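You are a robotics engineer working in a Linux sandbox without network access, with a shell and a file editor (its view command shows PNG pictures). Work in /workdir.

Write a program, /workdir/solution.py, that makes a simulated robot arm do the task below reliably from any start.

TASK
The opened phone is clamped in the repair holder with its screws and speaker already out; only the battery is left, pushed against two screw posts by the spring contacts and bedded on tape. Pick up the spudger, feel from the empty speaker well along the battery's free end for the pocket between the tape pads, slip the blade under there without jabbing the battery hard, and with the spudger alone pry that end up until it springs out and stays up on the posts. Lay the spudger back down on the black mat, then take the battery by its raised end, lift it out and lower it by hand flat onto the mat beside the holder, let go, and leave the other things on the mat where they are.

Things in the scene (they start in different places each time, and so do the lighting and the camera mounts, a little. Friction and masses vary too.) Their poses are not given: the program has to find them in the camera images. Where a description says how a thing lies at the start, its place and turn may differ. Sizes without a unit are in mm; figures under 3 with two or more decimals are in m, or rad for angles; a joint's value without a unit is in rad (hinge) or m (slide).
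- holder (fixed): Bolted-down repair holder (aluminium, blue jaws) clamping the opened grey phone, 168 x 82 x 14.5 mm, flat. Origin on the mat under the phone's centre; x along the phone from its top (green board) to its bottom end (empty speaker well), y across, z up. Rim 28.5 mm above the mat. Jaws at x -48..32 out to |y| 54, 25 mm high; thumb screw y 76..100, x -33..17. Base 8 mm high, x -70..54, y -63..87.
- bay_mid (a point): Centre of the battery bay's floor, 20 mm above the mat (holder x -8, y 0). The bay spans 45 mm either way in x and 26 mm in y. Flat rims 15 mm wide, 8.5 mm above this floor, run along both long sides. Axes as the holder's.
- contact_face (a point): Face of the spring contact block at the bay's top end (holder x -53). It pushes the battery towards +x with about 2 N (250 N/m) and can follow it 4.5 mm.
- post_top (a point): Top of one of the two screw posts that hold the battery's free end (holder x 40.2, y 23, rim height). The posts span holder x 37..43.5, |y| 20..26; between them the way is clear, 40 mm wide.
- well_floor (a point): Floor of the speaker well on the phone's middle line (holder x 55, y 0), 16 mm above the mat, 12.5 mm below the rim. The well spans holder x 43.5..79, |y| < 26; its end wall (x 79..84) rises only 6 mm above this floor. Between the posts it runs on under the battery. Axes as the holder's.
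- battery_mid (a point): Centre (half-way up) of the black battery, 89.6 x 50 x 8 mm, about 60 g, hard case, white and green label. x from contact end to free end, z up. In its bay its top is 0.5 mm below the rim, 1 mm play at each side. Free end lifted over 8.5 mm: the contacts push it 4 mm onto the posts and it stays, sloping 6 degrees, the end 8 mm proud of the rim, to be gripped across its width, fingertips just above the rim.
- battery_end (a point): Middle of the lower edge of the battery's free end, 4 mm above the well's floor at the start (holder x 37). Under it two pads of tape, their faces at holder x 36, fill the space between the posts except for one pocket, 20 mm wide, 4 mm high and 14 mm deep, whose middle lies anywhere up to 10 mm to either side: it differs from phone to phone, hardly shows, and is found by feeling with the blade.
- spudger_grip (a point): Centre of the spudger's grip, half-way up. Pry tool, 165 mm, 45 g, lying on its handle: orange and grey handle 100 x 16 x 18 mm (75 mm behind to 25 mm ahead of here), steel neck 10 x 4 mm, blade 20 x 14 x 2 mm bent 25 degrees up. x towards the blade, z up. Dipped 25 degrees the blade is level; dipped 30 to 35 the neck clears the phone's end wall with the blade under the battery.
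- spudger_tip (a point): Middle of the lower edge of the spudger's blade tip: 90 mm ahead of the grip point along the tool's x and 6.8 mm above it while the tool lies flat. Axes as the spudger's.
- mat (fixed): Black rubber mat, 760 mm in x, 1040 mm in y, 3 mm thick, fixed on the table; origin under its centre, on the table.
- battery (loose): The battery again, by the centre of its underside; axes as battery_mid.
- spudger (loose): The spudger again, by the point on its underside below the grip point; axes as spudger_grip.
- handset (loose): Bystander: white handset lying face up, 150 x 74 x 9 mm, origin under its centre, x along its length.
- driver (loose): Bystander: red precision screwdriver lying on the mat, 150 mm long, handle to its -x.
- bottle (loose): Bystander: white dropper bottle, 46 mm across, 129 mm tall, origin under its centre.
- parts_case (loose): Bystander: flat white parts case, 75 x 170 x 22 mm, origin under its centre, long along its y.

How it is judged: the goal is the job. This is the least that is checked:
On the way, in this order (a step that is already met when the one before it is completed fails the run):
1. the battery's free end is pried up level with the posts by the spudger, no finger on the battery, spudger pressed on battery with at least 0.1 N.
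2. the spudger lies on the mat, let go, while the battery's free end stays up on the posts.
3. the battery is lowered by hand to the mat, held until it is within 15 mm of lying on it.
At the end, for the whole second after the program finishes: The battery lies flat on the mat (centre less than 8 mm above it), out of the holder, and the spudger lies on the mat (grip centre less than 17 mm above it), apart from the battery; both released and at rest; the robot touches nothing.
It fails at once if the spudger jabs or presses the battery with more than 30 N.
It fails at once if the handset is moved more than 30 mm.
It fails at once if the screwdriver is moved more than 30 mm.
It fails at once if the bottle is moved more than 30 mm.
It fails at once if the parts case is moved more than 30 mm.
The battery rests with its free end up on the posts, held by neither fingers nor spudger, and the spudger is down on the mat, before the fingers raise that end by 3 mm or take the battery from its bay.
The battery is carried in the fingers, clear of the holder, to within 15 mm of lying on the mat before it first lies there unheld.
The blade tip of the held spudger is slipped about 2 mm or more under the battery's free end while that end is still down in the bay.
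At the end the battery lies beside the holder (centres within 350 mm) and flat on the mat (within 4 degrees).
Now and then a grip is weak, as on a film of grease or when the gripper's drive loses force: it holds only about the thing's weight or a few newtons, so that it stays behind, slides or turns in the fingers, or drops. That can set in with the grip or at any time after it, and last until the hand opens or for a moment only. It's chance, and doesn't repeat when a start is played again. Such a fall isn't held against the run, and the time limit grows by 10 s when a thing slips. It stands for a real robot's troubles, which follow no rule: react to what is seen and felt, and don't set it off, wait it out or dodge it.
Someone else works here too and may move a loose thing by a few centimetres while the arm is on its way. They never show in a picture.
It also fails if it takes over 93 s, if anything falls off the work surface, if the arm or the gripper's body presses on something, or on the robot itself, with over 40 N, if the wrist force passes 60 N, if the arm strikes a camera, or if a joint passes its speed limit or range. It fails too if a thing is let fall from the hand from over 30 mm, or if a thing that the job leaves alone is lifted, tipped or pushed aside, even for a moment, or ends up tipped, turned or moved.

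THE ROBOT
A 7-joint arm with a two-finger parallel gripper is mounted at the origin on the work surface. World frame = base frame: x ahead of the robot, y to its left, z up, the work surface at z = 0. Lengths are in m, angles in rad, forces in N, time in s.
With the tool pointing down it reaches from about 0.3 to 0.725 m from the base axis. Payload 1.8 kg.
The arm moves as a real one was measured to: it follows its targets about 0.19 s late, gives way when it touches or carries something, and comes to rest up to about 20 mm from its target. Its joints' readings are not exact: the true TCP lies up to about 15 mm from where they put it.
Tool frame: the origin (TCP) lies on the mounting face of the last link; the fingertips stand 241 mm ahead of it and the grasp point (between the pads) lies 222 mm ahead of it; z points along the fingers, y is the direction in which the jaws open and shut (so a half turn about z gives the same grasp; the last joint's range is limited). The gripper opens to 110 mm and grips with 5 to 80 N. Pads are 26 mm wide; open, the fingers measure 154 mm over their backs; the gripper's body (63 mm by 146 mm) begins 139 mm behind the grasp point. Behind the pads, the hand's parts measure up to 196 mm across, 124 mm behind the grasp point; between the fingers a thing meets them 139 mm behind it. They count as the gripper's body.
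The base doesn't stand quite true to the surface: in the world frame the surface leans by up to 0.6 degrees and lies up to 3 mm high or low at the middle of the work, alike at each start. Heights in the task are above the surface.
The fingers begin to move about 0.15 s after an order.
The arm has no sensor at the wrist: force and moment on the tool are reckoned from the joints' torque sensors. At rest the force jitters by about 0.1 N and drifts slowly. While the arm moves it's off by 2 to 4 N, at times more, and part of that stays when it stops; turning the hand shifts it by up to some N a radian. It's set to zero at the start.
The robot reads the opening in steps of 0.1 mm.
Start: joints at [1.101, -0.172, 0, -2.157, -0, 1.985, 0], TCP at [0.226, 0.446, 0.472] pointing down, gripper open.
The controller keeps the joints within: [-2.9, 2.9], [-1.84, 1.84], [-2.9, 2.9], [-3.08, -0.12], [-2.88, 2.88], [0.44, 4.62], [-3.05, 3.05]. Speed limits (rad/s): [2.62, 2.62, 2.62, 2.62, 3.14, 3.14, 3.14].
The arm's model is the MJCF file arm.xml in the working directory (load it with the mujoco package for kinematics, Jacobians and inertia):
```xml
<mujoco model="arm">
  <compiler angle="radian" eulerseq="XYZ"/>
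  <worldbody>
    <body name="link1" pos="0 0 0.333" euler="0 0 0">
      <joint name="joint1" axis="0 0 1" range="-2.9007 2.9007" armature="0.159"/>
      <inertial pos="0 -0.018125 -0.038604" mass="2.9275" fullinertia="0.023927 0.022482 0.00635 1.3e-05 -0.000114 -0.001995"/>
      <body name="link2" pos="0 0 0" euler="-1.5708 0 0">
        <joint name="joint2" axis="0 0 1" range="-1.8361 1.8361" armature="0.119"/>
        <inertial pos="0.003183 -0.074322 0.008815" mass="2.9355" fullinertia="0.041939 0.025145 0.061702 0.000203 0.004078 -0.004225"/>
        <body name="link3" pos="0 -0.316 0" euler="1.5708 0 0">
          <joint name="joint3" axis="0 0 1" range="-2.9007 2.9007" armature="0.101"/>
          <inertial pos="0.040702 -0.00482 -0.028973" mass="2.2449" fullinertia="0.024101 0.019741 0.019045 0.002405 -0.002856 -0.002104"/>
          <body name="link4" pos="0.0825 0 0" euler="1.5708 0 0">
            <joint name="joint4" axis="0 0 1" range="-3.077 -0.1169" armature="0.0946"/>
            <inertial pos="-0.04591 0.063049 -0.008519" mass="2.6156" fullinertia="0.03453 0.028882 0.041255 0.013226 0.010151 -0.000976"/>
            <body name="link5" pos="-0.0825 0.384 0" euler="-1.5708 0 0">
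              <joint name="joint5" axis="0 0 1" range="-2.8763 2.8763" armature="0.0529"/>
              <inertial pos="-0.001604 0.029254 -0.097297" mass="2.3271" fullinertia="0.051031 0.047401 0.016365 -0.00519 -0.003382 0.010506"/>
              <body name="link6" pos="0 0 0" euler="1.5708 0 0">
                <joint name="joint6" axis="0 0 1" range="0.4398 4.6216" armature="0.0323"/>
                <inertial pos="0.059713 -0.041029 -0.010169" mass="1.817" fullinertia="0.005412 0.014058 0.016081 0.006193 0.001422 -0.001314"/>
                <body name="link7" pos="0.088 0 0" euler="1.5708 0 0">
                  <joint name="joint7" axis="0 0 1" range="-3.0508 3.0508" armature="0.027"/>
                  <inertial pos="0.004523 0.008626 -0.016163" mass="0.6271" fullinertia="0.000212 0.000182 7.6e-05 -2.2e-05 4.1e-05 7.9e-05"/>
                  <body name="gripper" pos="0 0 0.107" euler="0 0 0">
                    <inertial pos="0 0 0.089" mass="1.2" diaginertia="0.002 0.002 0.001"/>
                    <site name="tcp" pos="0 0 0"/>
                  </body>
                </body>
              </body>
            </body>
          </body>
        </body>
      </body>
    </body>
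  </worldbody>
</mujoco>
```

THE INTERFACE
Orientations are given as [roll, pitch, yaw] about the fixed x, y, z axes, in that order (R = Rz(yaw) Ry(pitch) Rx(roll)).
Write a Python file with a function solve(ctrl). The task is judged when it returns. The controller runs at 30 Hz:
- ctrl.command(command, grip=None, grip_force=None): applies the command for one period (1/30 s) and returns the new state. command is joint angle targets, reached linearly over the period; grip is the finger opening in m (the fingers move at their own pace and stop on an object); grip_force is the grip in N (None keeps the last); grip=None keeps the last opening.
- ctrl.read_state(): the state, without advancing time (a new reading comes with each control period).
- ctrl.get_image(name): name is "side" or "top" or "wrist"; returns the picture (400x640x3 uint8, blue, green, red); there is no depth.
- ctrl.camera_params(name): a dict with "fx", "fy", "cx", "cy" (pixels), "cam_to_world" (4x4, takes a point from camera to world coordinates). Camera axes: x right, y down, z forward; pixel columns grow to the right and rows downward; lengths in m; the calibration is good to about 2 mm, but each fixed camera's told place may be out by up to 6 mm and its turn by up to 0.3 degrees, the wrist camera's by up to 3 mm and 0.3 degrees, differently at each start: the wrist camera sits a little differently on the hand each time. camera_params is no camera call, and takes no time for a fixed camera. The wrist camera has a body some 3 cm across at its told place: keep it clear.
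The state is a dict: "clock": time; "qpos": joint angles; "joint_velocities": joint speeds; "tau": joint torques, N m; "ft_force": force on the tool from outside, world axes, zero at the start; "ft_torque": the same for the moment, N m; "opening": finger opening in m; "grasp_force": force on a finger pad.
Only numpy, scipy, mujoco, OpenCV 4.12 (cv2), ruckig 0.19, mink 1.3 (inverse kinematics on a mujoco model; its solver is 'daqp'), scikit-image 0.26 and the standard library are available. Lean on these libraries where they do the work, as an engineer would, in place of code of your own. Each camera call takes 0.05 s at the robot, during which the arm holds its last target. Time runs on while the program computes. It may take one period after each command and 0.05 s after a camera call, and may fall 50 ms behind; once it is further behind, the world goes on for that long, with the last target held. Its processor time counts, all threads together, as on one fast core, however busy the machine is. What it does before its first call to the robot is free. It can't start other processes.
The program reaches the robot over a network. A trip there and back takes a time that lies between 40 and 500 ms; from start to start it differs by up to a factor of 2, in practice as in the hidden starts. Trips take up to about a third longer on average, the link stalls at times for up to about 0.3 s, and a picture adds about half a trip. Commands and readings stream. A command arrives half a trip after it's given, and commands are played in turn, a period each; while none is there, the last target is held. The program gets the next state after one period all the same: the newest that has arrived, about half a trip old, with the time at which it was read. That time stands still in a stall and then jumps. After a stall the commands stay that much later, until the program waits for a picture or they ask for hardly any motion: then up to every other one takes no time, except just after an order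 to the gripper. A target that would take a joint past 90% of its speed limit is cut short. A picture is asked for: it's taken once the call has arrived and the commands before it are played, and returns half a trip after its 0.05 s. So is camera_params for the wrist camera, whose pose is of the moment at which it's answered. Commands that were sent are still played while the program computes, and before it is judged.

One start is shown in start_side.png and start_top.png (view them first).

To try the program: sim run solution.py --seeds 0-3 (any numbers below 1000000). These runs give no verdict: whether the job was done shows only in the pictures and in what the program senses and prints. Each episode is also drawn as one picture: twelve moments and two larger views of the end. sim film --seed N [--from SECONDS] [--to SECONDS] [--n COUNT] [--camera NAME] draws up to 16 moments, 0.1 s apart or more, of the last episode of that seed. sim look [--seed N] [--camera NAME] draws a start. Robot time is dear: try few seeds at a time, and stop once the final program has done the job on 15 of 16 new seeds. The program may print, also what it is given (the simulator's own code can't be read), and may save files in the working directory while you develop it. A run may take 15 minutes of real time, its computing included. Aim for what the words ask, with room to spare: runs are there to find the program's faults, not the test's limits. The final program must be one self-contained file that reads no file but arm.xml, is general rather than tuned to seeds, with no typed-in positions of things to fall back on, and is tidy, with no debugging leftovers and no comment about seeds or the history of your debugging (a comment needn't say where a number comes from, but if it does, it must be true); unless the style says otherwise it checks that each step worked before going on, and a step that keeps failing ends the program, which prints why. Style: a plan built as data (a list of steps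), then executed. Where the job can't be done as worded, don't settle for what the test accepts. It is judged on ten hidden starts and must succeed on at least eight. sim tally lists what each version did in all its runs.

```bash
cd /workdir; ls -la; sim --help; nproc; python -V
```

View /workdir/start_side.png

View /workdir/start_top.png

```text
total 676
drwxr-xr-x  3 agent agent   4096 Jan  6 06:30 .
drwxr-xr-x 23 root  root    4096 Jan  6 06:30 ..
-rw-r--r--  1 agent agent   2514 Jan  1  1970 arm.xml
drwxr-xr-x  2 agent agent   4096 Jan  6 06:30 pics
-rw-r--r--  1 agent agent 344990 Jan  1  1970 start_side.png
-rw-r--r--  1 agent agent 324332 Jan  1  1970 start_top.png
usage: sim [-h] {run,look,film,tally} ...

positional arguments:
  {run,look,film,tally}

options:
  -h, --help            show this help message and exit
4
Python 3.13.15
```

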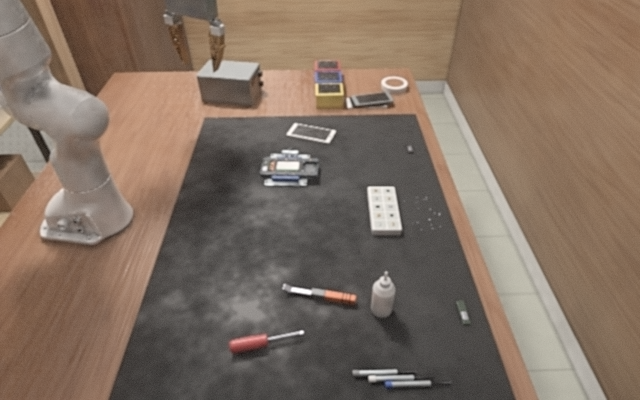

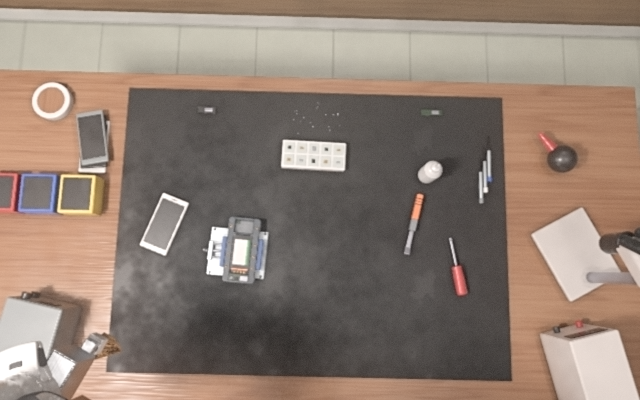

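```bash
cd /workdir; for c in run look film tally; do sim $c --help; done; ls pics; for s in 1 2 3 4 5 6; do sim look --seed $s --camera top; done; sim look --seed 1 --camera wrist
```

```text
usage: sim run [-h] [--seeds SEEDS] [--film] program

positional arguments:
  program

options:
  -h, --help     show this help message and exit
  --seeds SEEDS
  --film
usage: sim look [-h] [--seed SEED] [--camera CAMERA]

options:
  -h, --help       show this help message and exit
  --seed SEED
  --camera CAMERA
usage: sim film [-h] [--seed SEED] [--from START] [--to STOP] [--n N]
                [--camera CAMERA]

options:
  -h, --help       show this help message and exit
  --seed SEED
  --from START
  --to STOP
  --n N
  --camera CAMERA
usage: sim tally [-h] [program]

positional arguments:
  program

options:
  -h, --help  show this help message and exit
picture: /workdir/pics/look_1.png
picture: /workdir/pics/look_2.png
picture: /workdir/pics/look_3.png
picture: /workdir/pics/look_4.png
picture: /workdir/pics/look_5.png
picture: /workdir/pics/look_6.png
picture: /workdir/pics/look_7.png
```

```bash
cd /workdir; python -c "
import cv2,numpy as np
im=[cv2.imread(f'pics/look_{i}.png') for i in range(1,7)]
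print(im[0].shape)
cv2.imwrite('m.png',np.vstack([np.hstack(im[i:i+2]) for i in (0,2,4)]))"
```

View /workdir/m.png

View /workdir/pics/look_7.png

```text
(400, 640, 3)
```

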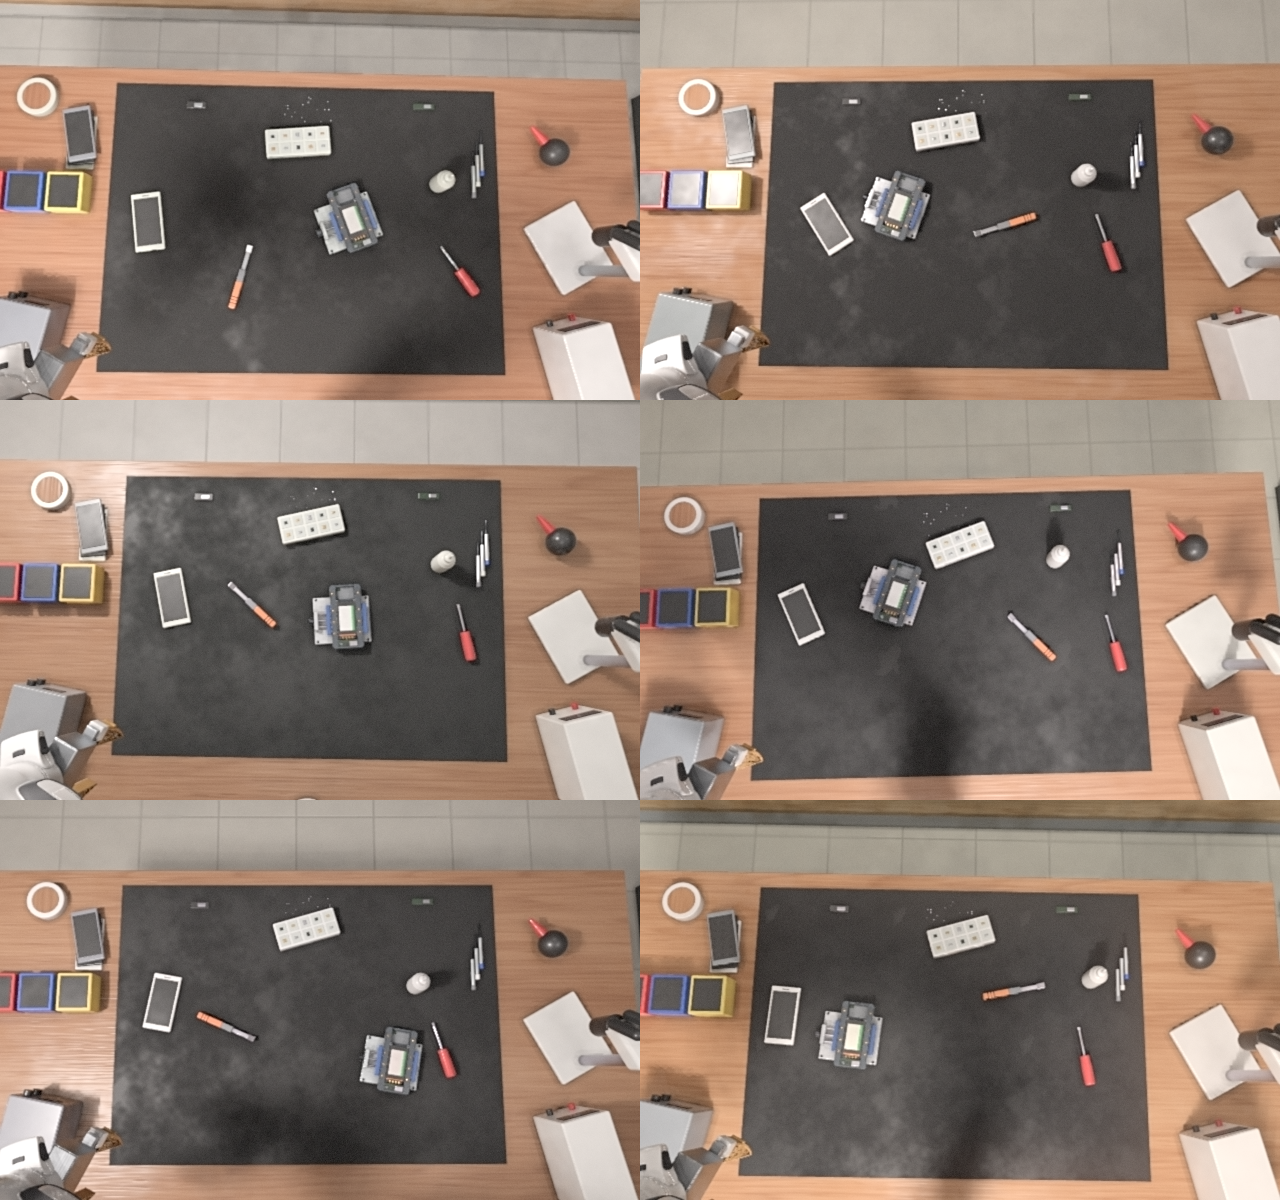

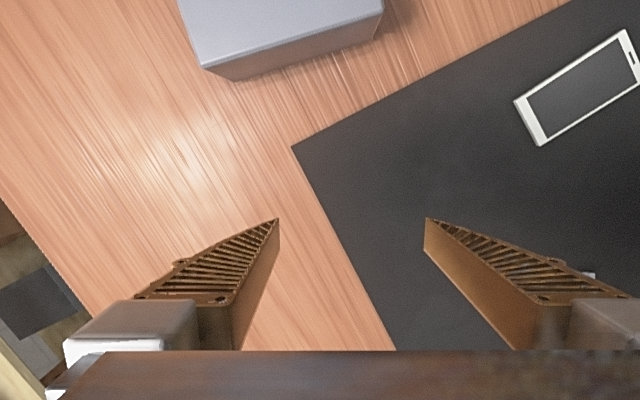

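```bash
cd /workdir; mkdir -p d; cat > e0.py <<'E'
import numpy as np, cv2, pickle, time, glob, mujoco
def solve(ctrl):
    n=len(glob.glob('d/s0_*.pkl'))
    s=ctrl.read_state(); out={'s':s}
    for c in ('top','side','wrist'):
        out[c]=(ctrl.get_image(c),ctrl.camera_params(c)); print(c,ctrl.read_state()['clock'])
    m=mujoco.MjModel.from_xml_path('arm.xml');d=mujoco.MjData(m);d.qpos[:]=s['qpos'];mujoco.mj_kinematics(m,d)
    T=np.eye(4);T[:3,:3]=d.site_xmat[0].reshape(3,3);T[:3,3]=d.site_xpos[0]
    np.set_printoptions(precision=4,suppress=True)
    print(np.linalg.inv(T)@np.array(out['wrist'][1]['cam_to_world']))
    if n==0: print(s,T,[out[c][1] for c in ('top','side','wrist')])
    pickle.dump(out,open(f'd/s0_{time.time_ns()}.pkl','wb'))
E
time sim run e0.py --seeds 0-3; ls d pics
```

```text
seed 0: ran (1.72 s)
  peaks (forces smoothed over 0.04 s; joint_speed as a share of its limit): {'wrist_N': 0.06, 'joint_speed': 0.0}
  printed:
    top 0.1
    side 0.2333
    wrist 0.4083
    [[-0.0002 -0.9773 -0.2117  0.07  ]
     [ 1.     -0.0003  0.0007 -0.0227]
     [-0.0007 -0.2117  0.9773  0.0196]
     [ 0.      0.      0.      1.    ]]
    {'clock': 0.0, 'qpos': array([ 1.101 , -0.1693, -0.    , -2.1636, -0.    ,  1.9848,  0.    ]), 'joint_velocities': array([-0.0011, -0.0006, -0.001 , -0.0001,  0.0005,  0.0014,  0.0001]), 'tau': array([  0.204 , -28.1472,   0.0836,  26.2098,   0.775 ,   2.9114,
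             0.0676]), 'ft_force': array([0., 0., 0.]), 'ft_torque': array([-0.0044, -0.0029, -0.0066]), 'grasp_force': 0.0, 'opening': 0.11046399999999999} [[ 0.4527  0.8916 -0.0043  0.2259]
     [ 0.8916 -0.4527 -0.0085  0.445 ]
     [-0.0096 -0.     -1.      0.4679]
     [ 0.      0.      0.      1.    ]] [{'fx': 482.78292073282665, 'fy': 482.78292073282665, 'cx': 311.86722235004953, 'cy': 199.74589868710896, 'cam_to_world': array([[ 0.011 , -0.9898,  0.1422,  0.4246],
           [-0.9999, -0.011 ,  0.0006, -0.0027],
           [ 0.001 , -0.1422, -0.9898,  1.2869],
           [ 0.    ,  0.    ,  0.    ,  1.    ]])}, {'fx': 438.97883167252047, 'fy': 438.97883167252047, 'cx': 327.32255315514715, 'cy': 197.56921375164004, 'cam_to_world': array([[ 0.9983, -0.0407,  0.042 ,  0.5552],
           [-0.0584, -0.657 ,  0.7517, -0.8728],
           [-0.003 , -0.7528, -0.6582,  0.8091],
           [ 0.    ,  0.    ,  0.    ,  1.    ]])}, {'fx': 303.06105749961097, 'fy': 303.06105749961097, 'cx': 323.4646503556858, 'cy': 203.1214128237422, 'cam_to_world': array([[ 0.8916, -0.4418, -0.0995,  0.2373],
           [-0.4529, -0.8695, -0.1974,  0.5175],
           [ 0.0007,  0.2211, -0.9753,  0.4477],
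           [ 0.    ,  0.    ,  0.    ,  1.    ]])}]
seed 1: ran (1.75 s)
  peaks (forces smoothed over 0.04 s; joint_speed as a share of its limit): {'wrist_N': 0.06, 'joint_speed': 0.0}
  printed:
    top 0.1083
    side 0.2417
    wrist 0.425
    [[-0.0002 -0.9773 -0.2117  0.07  ]
     [ 1.     -0.0003  0.0007 -0.0227]
     [-0.0007 -0.2117  0.9773  0.0196]
     [ 0.      0.      0.      1.    ]]
    {'clock': 0.0, 'qpos': array([ 1.101 , -0.1693, -0.    , -2.1636,  0.    ,  1.9848, -0.    ]), 'joint_velocities': array([-0.0009, -0.0002,  0.0008,  0.0008,  0.0006,  0.0007,  0.0004]), 'tau': array([  0.2059, -28.1332,   0.0904,  26.2264,   0.7874,   2.9168,
             0.0674]), 'ft_force': array([0., 0., 0.]), 'ft_torque': array([ 0.0065, -0.015 ,  0.0044]), 'grasp_force': 0.0, 'opening': 0.11046399999999999} [[ 0.4527  0.8916 -0.0043  0.2259]
     [ 0.8916 -0.4527 -0.0085  0.445 ]
     [-0.0096 -0.     -1.      0.4679]
     [ 0.      0.      0.      1.    ]] [{'fx': 482.78292073282665, 'fy': 482.78292073282665, 'cx': 311.86722235004953, 'cy': 199.74589868710896, 'cam_to_world': array([[ 0.014 , -0.9891,  0.1464,  0.4241],
           [-0.9996, -0.0175, -0.0224,  0.018 ],
           [ 0.0247, -0.146 , -0.989 ,  1.2688],
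           [ 0.    ,  0.    ,  0.    ,  1.    ]])}, {'fx': 438.97883167252047, 'fy': 438.97883167252047, 'cx': 327.32255315514715, 'cy': 197.56921375164004, 'cam_to_world': array([[ 0.9998, -0.0096,  0.0149,  0.5718],
           [-0.0176, -0.6479,  0.7615, -0.8753],
           [ 0.0023, -0.7617, -0.648 ,  0.8051],
           [ 0.    ,  0.    ,  0.    ,  1.    ]])}, {'fx': 303.06105749961097, 'fy': 303.06105749961097, 'cx': 323.4646503556858, 'cy': 203.1214128237422, 'cam_to_world': array([[ 0.8916, -0.4418, -0.0995,  0.2373],
           [-0.4529, -0.8695, -0.1974,  0.5175],
           [ 0.0007,  0.2211, -0.9753,  0.4477],
           [ 0.    ,  0.    ,  0.    ,  1.    ]])}]
seed 2: ran (1.77 s)
  peaks (forces smoothed over 0.04 s; joint_speed as a share of its limit): {'wrist_N': 0.06, 'joint_speed': 0.0}
  printed:
    top 0.1167
    side 0.25
    wrist 0.45
    [[-0.0002 -0.9773 -0.2117  0.07  ]
     [ 1.     -0.0003  0.0007 -0.0227]
     [-0.0007 -0.2117  0.9773  0.0196]
     [ 0.      0.      0.      1.    ]]
    {'clock': 0.0, 'qpos': array([ 1.101 , -0.1693, -0.    , -2.1636, -0.    ,  1.9848,  0.    ]), 'joint_velocities': array([ 0.0005,  0.0001,  0.0003, -0.0008,  0.0005,  0.0002,  0.0001]), 'tau': array([  0.2037, -28.1461,   0.0695,  26.2096,   0.7788,   2.9124,
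             0.0525]), 'ft_force': array([0., 0., 0.]), 'ft_torque': array([ 0.0016,  0.0086, -0.0047]), 'grasp_force': 0.0, 'opening': 0.11046399999999999} [[ 0.4527  0.8917 -0.0043  0.2259]
     [ 0.8916 -0.4527 -0.0085  0.445 ]
     [-0.0096 -0.     -1.      0.4679]
     [ 0.      0.      0.      1.    ]] [{'fx': 482.78292073282665, 'fy': 482.78292073282665, 'cx': 311.86722235004953, 'cy': 199.74589868710896, 'cam_to_world': array([[ 0.0026, -0.9901,  0.1406,  0.422 ],
           [-0.9996,  0.0013,  0.0277, -0.0107],
           [-0.0277, -0.1407, -0.9897,  1.2701],
           [ 0.    ,  0.    ,  0.    ,  1.    ]])}, {'fx': 438.97883167252047, 'fy': 438.97883167252047, 'cx': 327.32255315514715, 'cy': 197.56921375164004, 'cam_to_world': array([[ 0.9991,  0.0039,  0.0414,  0.5567],
           [-0.0291, -0.6444,  0.7641, -0.8644],
           [ 0.0297, -0.7647, -0.6437,  0.813 ],
           [ 0.    ,  0.    ,  0.    ,  1.    ]])}, {'fx': 303.06105749961097, 'fy': 303.06105749961097, 'cx': 323.4646503556858, 'cy': 203.1214128237422, 'cam_to_world': array([[ 0.8916, -0.4418, -0.0995,  0.2373],
           [-0.4529, -0.8695, -0.1974,  0.5175],
           [ 0.0007,  0.2211, -0.9753,  0.4477],
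           [ 0.    ,  0.    ,  0.    ,  1.    ]])}]
seed 3: ran (1.68 s)
  peaks (forces smoothed over 0.04 s; joint_speed as a share of its limit): {'wrist_N': 0.06, 'joint_speed': 0.0}
  printed:
    top 0.0917
    side 0.2083
    wrist 0.3667
    [[-0.0002 -0.9773 -0.2117  0.07  ]
     [ 1.     -0.0003  0.0007 -0.0227]
     [-0.0007 -0.2117  0.9773  0.0196]
     [ 0.      0.      0.      1.    ]]
    {'clock': 0.0, 'qpos': array([ 1.101 , -0.1693, -0.    , -2.1636,  0.    ,  1.9848,  0.    ]), 'joint_velocities': array([-0.    ,  0.0003, -0.0004, -0.0006, -0.    , -0.0006, -0.0001]), 'tau': array([  0.2179, -28.1401,   0.0768,  26.1969,   0.7784,   2.9205,
             0.0703]), 'ft_force': array([0., 0., 0.]), 'ft_torque': array([-0.0044, -0.0061, -0.0093]), 'grasp_force': 0.0, 'opening': 0.11046399999999999} [[ 0.4527  0.8916 -0.0043  0.2259]
     [ 0.8916 -0.4527 -0.0085  0.445 ]
     [-0.0096 -0.     -1.      0.4679]
     [ 0.      0.      0.      1.    ]] [{'fx': 482.78292073282665, 'fy': 482.78292073282665, 'cx': 311.86722235004953, 'cy': 199.74589868710896, 'cam_to_world': array([[ 0.0149, -0.9944,  0.1048,  0.4506],
           [-0.9999, -0.0145,  0.0046, -0.0141],
           [-0.0031, -0.1049, -0.9945,  1.3032],
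           [ 0.    ,  0.    ,  0.    ,  1.    ]])}, {'fx': 438.97883167252047, 'fy': 438.97883167252047, 'cx': 327.32255315514715, 'cy': 197.56921375164004, 'cam_to_world': array([[ 0.9998,  0.0079,  0.02  ,  0.5727],
           [-0.0099, -0.6539,  0.7565, -0.8623],
           [ 0.0191, -0.7565, -0.6537,  0.802 ],
           [ 0.    ,  0.    ,  0.    ,  1.    ]])}, {'fx': 303.06105749961097, 'fy': 303.06105749961097, 'cx': 323.4646503556858, 'cy': 203.1214128237422, 'cam_to_world': array([[ 0.8916, -0.4418, -0.0995,  0.2373],
           [-0.4529, -0.8695, -0.1974,  0.5175],
           [ 0.0007,  0.2211, -0.9753,  0.4477],
           [ 0.    ,  0.    ,  0.    ,  1.    ]])}]
4 run
d:
s0_1799217110643316054.pkl
s0_1799217110648882543.pkl
s0_1799217110729669249.pkl
s0_1799217111219802639.pkl

pics:
look_1.png
look_2.png
look_3.png
look_4.png
look_5.png
look_6.png
look_7.png

real	0m3.641s
user	0m0.024s
sys	0m0.015s
```

```bash
cd /workdir; cat > t0.py <<'E'
import pickle,glob,cv2,numpy as np
def ortho(img,p,z,x0,x1,y0,y1,res):
    xs=np.arange(x0,x1,res);ys=np.arange(y1,y0,-res)
    X,Y=np.meshgrid(xs,ys);P=np.stack([X,Y,0*X+z,0*X+1],-1)@np.linalg.inv(p['cam_to_world']).T
    return cv2.remap(img,(P[...,0]/P[...,2]*p['fx']+p['cx']).astype('f4'),(P[...,1]/P[...,2]*p['fy']+p['cy']).astype('f4'),cv2.INTER_CUBIC)
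o=[]
for f in sorted(glob.glob('d/s0*')):
    d=pickle.load(open(f,'rb'));o.append(ortho(*d['top'],.02,.15,1.0,-.55,.55,.0015))
cv2.imwrite('m.png',np.vstack([np.hstack(o[:2]),np.hstack(o[2:])]))
E
python t0.py; python -c "
import mink,inspect;print(inspect.signature(mink.solve_ik),inspect.signature(mink.FrameTask.__init__))"
```

View /workdir/m.png

```text
(configuration: mink.configuration.Configuration, tasks: Sequence[mink.tasks.task.BaseTask], dt: float, solver: str, damping: float = 1e-12, safety_break: bool = False, limits: Optional[Sequence[mink.limits.limit.Limit]] = None, constraints: Optional[Sequence[mink.tasks.task.Task]] = None, **kwargs) -> numpy.ndarray (self, frame_name: 'str | int', frame_type: 'str', position_cost: 'npt.ArrayLike', orientation_cost: 'npt.ArrayLike', gain: 'float' = 1.0, lm_damping: 'float' = 0.0)
```

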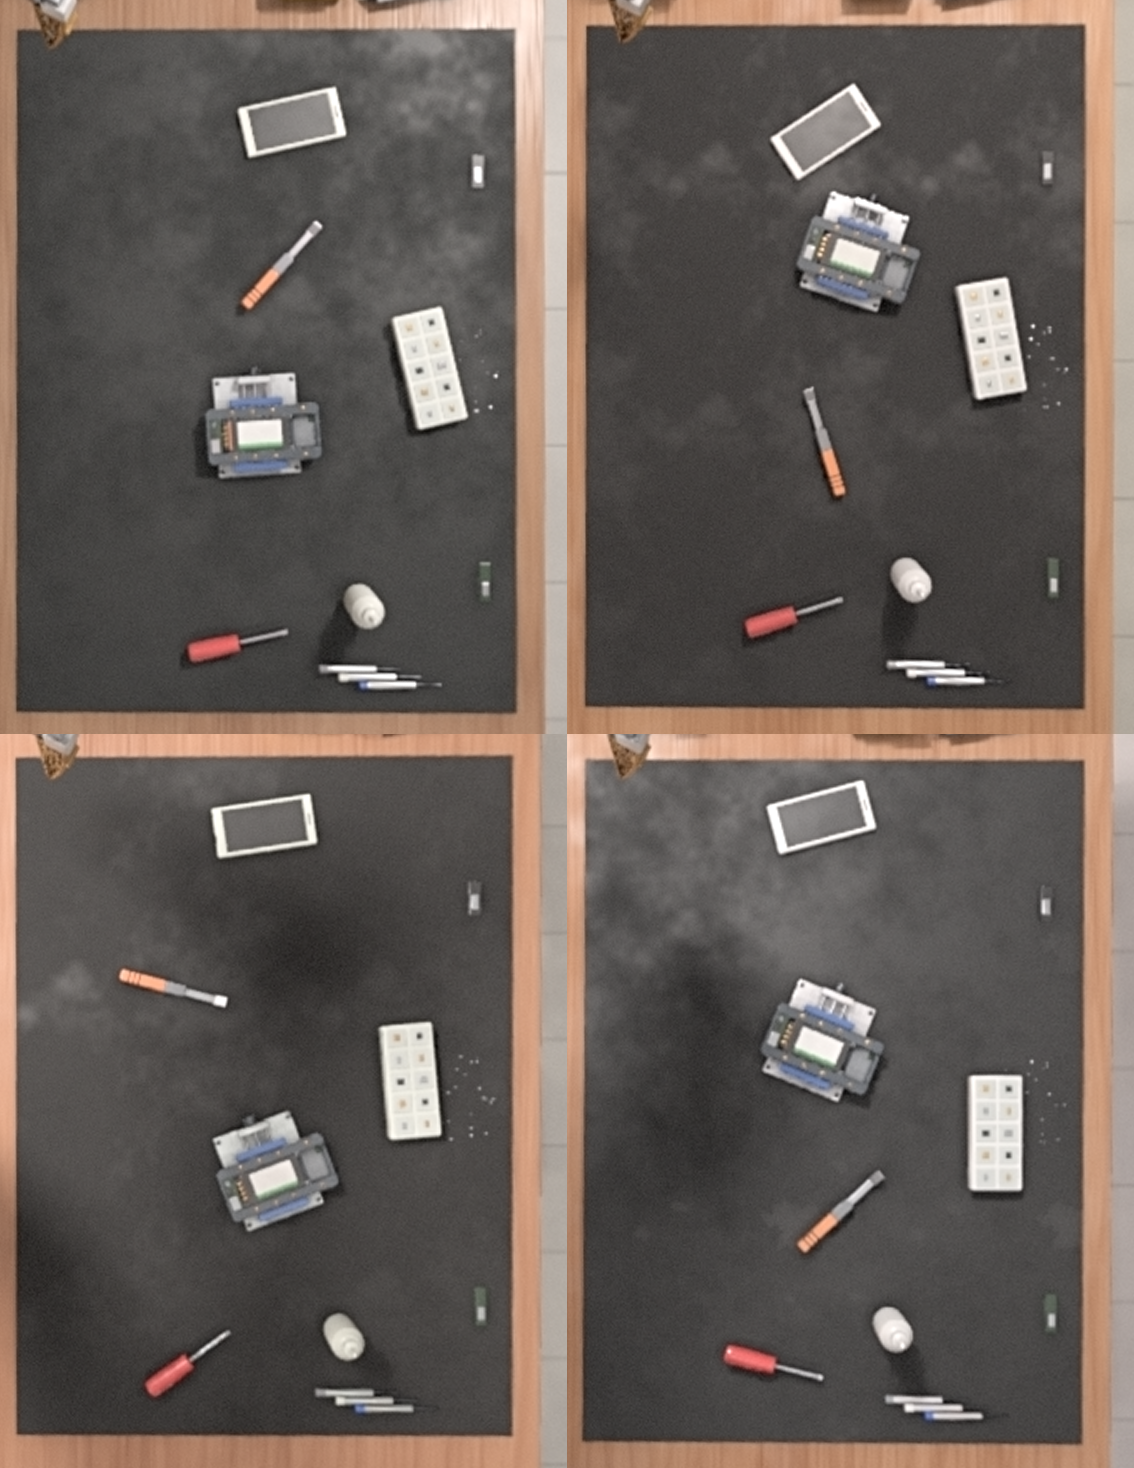

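```bash
cd /workdir; cat > lib.py <<'E'
import numpy as np, cv2, mujoco, mink, pickle, time
from ruckig import Ruckig, InputParameter, Trajectory
from scipy.spatial.transform import Rotation as Rot, Slerp
np.set_printoptions(precision=4,suppress=True,linewidth=160)
DT=1/30
def pose(p,R=np.eye(3)):
    T=np.eye(4);T[:3,:3]=R;T[:3,3]=p;return T
def Rz(a): return Rot.from_euler('z',a).as_matrix()
def Ry(a): return Rot.from_euler('y',a).as_matrix()
def down(yaw,dip=0): return Rz(yaw)@Ry(dip)@np.diag([1,-1,-1.])
TIP=pose([0,0,.241])
class Kin:
    def __init__(s):
        s.m=mujoco.MjModel.from_xml_path('arm.xml'); s.m.jnt_range[:]+=[.06,-.06]
        s.c=mink.Configuration(s.m); s.d=mujoco.MjData(s.m)
        s.t=mink.FrameTask('tcp','site',1.,.5); s.p=mink.PostureTask(s.m,1e-3); s.l=[mink.ConfigurationLimit(s.m)]
    def fk(s,q):
        s.d.qpos[:]=q;mujoco.mj_kinematics(s.m,s.d);return pose(s.d.site_xpos[0],s.d.site_xmat[0].reshape(3,3))@TIP
    def ik(s,T,q,n=3):
        s.c.update(q);s.t.set_target(mink.SE3.from_matrix(T@np.linalg.inv(TIP)))
        for i in range(n):
            s.p.set_target(s.c.q)
            v=mink.solve_ik(s.c,[s.t,s.p],1.,'daqp',damping=1e-4 if n<10 else 3e-3,limits=s.l);s.c.integrate_inplace(v,1.)
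        return s.c.q.copy()
    def solve(s,T):
        b=np.arctan2(T[1,3],T[0,3]);y=np.arctan2(T[1,0],T[0,0]);a=(b-y+np.pi)%(2*np.pi)-np.pi
        sw=np.sign(a)*max(0,abs(a)-2.6)*1.2
        return s.ik(T,np.array([b+sw*.8,.3,-sw,-2.,0,2.3,np.clip(a,-2.7,2.7)]),30)
class Arm:
    def __init__(s,ctrl):
        s.k=Kin();s.c=ctrl;s.s=ctrl.read_state();s.q=np.array(s.s['qpos']);s.log=[];s.imgs=[];s.tag=''
    def cmd(s,q,**k):
        s.q=q;s.s=s.c.command(q,**k);s.log.append(dict(s.s,cmd=q.copy(),tag=s.tag))
    def hold(s,t,**k):
        for i in range(round(t/DT)): s.cmd(s.q,**k)
    def joint(s,q,**k):
        i=InputParameter(7);i.current_position=s.q;i.target_position=q;i.max_velocity=[1.3]*4+[2,2,2.4];i.max_acceleration=[3]*4+[5]*3;i.max_jerk=[15]*4+[30]*3
        tr=Trajectory(7);Ruckig(7).calculate(i,tr)
        for t in np.arange(DT,tr.duration+DT,DT): s.cmd(np.array(tr.at_time(min(t,tr.duration))[0]),**k)
    def line(s,T,dur,lin=False):
        A=s.k.fk(s.q);sl=Slerp([0,1],Rot.from_matrix([A[:3,:3],T[:3,:3]]));n=round(dur/DT)
        for i in range(1,n+1):
            u=i/n
            if not lin: u=u*u*(3-2*u)
            s.cmd(s.k.ik(pose(A[:3,3]*(1-u)+T[:3,3]*u,sl(u).as_matrix()),s.q))
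    def rel(s,d,dur,lin=False):
        T=s.k.fk(s.q);T[:3,3]+=d;s.line(T,dur,lin)
    def snap(s,name,cam='wrist'):
        im=s.c.get_image(cam);p=s.c.camera_params(cam);s.imgs.append((name,im,p,s.c.read_state()));return im,p
def ortho(img,p,z,x0,x1,y0,y1,res):
    X,Y=np.meshgrid(np.arange(x0,x1,res),np.arange(y0,y1,res));P=np.stack([X,Y,0*X+z,0*X+1],-1)@np.linalg.inv(p['cam_to_world']).T
    return cv2.remap(img,(P[...,0]/P[...,2]*p['fx']+p['cx']).astype('f4'),(P[...,1]/P[...,2]*p['fy']+p['cy']).astype('f4'),cv2.INTER_CUBIC)
def coarse(img,p):
    o=ortho(img,p,.022,.25,.8,-.42,.42,.002);h=cv2.cvtColor(o,cv2.COLOR_BGR2HSV).astype(int)
    W=lambda m:np.argwhere(m)[:,::-1]*.002+[.25,-.42]
    def big(m,k):
        n,l,st,c=cv2.connectedComponentsWithStats(m.astype('u1'));return [W(l==i+1) for i in np.argsort(-st[1:,4])[:k]]
    a,b=big((abs(h[...,0]-110)<10)&(h[...,1]>70)&(h[...,2]>70),2)
    c=(a.mean(0)+b.mean(0))/2;d=a.mean(0)-b.mean(0);d*=np.sign(d[1]);yaw=np.arctan2(d[1],d[0])-np.pi/2
    c+=.008*np.array([np.cos(yaw),np.sin(yaw)])
    s,=big((abs(h[...,0]-11)<6)&(h[...,1]>100)&(h[...,2]>140),1);m=s.mean(0);u=np.linalg.svd(s-m)[2][0]
    v=lambda sg:np.mean([h[int((m[1]+sg*u[1]*t+.42)/.002),int((m[0]+sg*u[0]*t-.25)/.002),2] for t in np.arange(.04,.11,.004)])
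    if v(-1)>v(1):u=-u
    return c,yaw,m+u*.04,np.arctan2(u[1],u[0])
E
cat > e1.py <<'E'
exec(open('lib.py').read())
def solve(ctrl):
    a=Arm(ctrl);k=a.k
    try:
        c,yaw,g,gy=coarse(*a.snap('top','top'));print(c,yaw,g,gy)
        a.tag='go';a.joint(k.solve(pose([*c,.15],down(yaw))));a.hold(.8);a.snap('h15')
        a.line(pose([*(c-.03*Rz(yaw)[:2,0]),.06],down(yaw)),1);a.hold(.8);a.snap('h06');a.snap('top2','top');a.snap('side2','side')
        a.line(pose([*c,.15],down(yaw)),.8)
        a.joint(k.solve(pose([*g,.15],down(gy))));a.hold(.8);a.snap('s15')
        a.line(pose([*g,.05],down(gy)),1);a.hold(.8);a.snap('s05')
        a.tag='small'
        for d in np.eye(3):
            a.rel(d*.01,1.5,True);a.hold(.6);a.rel(-d*.01,1.5,True);a.hold(.6)
        a.rel(np.array([*(Rz(gy)[:2,1]*.04),0]),.7);a.hold(1,grip=0,grip_force=30);a.snap('closed')
        a.tag='press';a.rel([0,0,-.02],.6);a.hold(.6);f0=a.s['ft_force'][2]
        for i in range(150):
            a.rel([0,0,-.0004],DT,True)
            if a.s['ft_force'][2]-f0>14:break
        a.hold(.7);a.snap('touch');a.rel([0,0,.03],2.5,True);a.hold(.5)
    finally: pickle.dump((a.log,a.imgs),open(f'd/e1_{c[0]:.2f}_{c[1]:.2f}.pkl','wb'))
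E
python - <<'E'
from lib import *
import glob
k=Kin()
for f in sorted(glob.glob('d/s0*')):
    c,yaw,g,gy=coarse(*pickle.load(open(f,'rb'))['top']);print(c,yaw,g,gy)
for y in (2.5,2.9,3.14,-3.,-2.7):
  for dip in (0,.55):
    T=pose([.6,0,.05],down(y,dip));t=time.time();q=k.solve(T);print(y,dip,q,abs(k.fk(q)-T).max(),time.time()-t)
E
```

```text
[ 0.5452 -0.0995] 0.08304208023560422 [0.566  0.1472] 0.8449181369077208
Traceback (most recent call last):
  File "<stdin>", line 5, in <module>
  File "/workdir/lib.py", line 58, in coarse
    a,b=big((abs(h[...,0]-110)<10)&(h[...,1]>70)&(h[...,2]>70),2)
    ^^^
ValueError: not enough values to unpack (expected 2, got 0)
```

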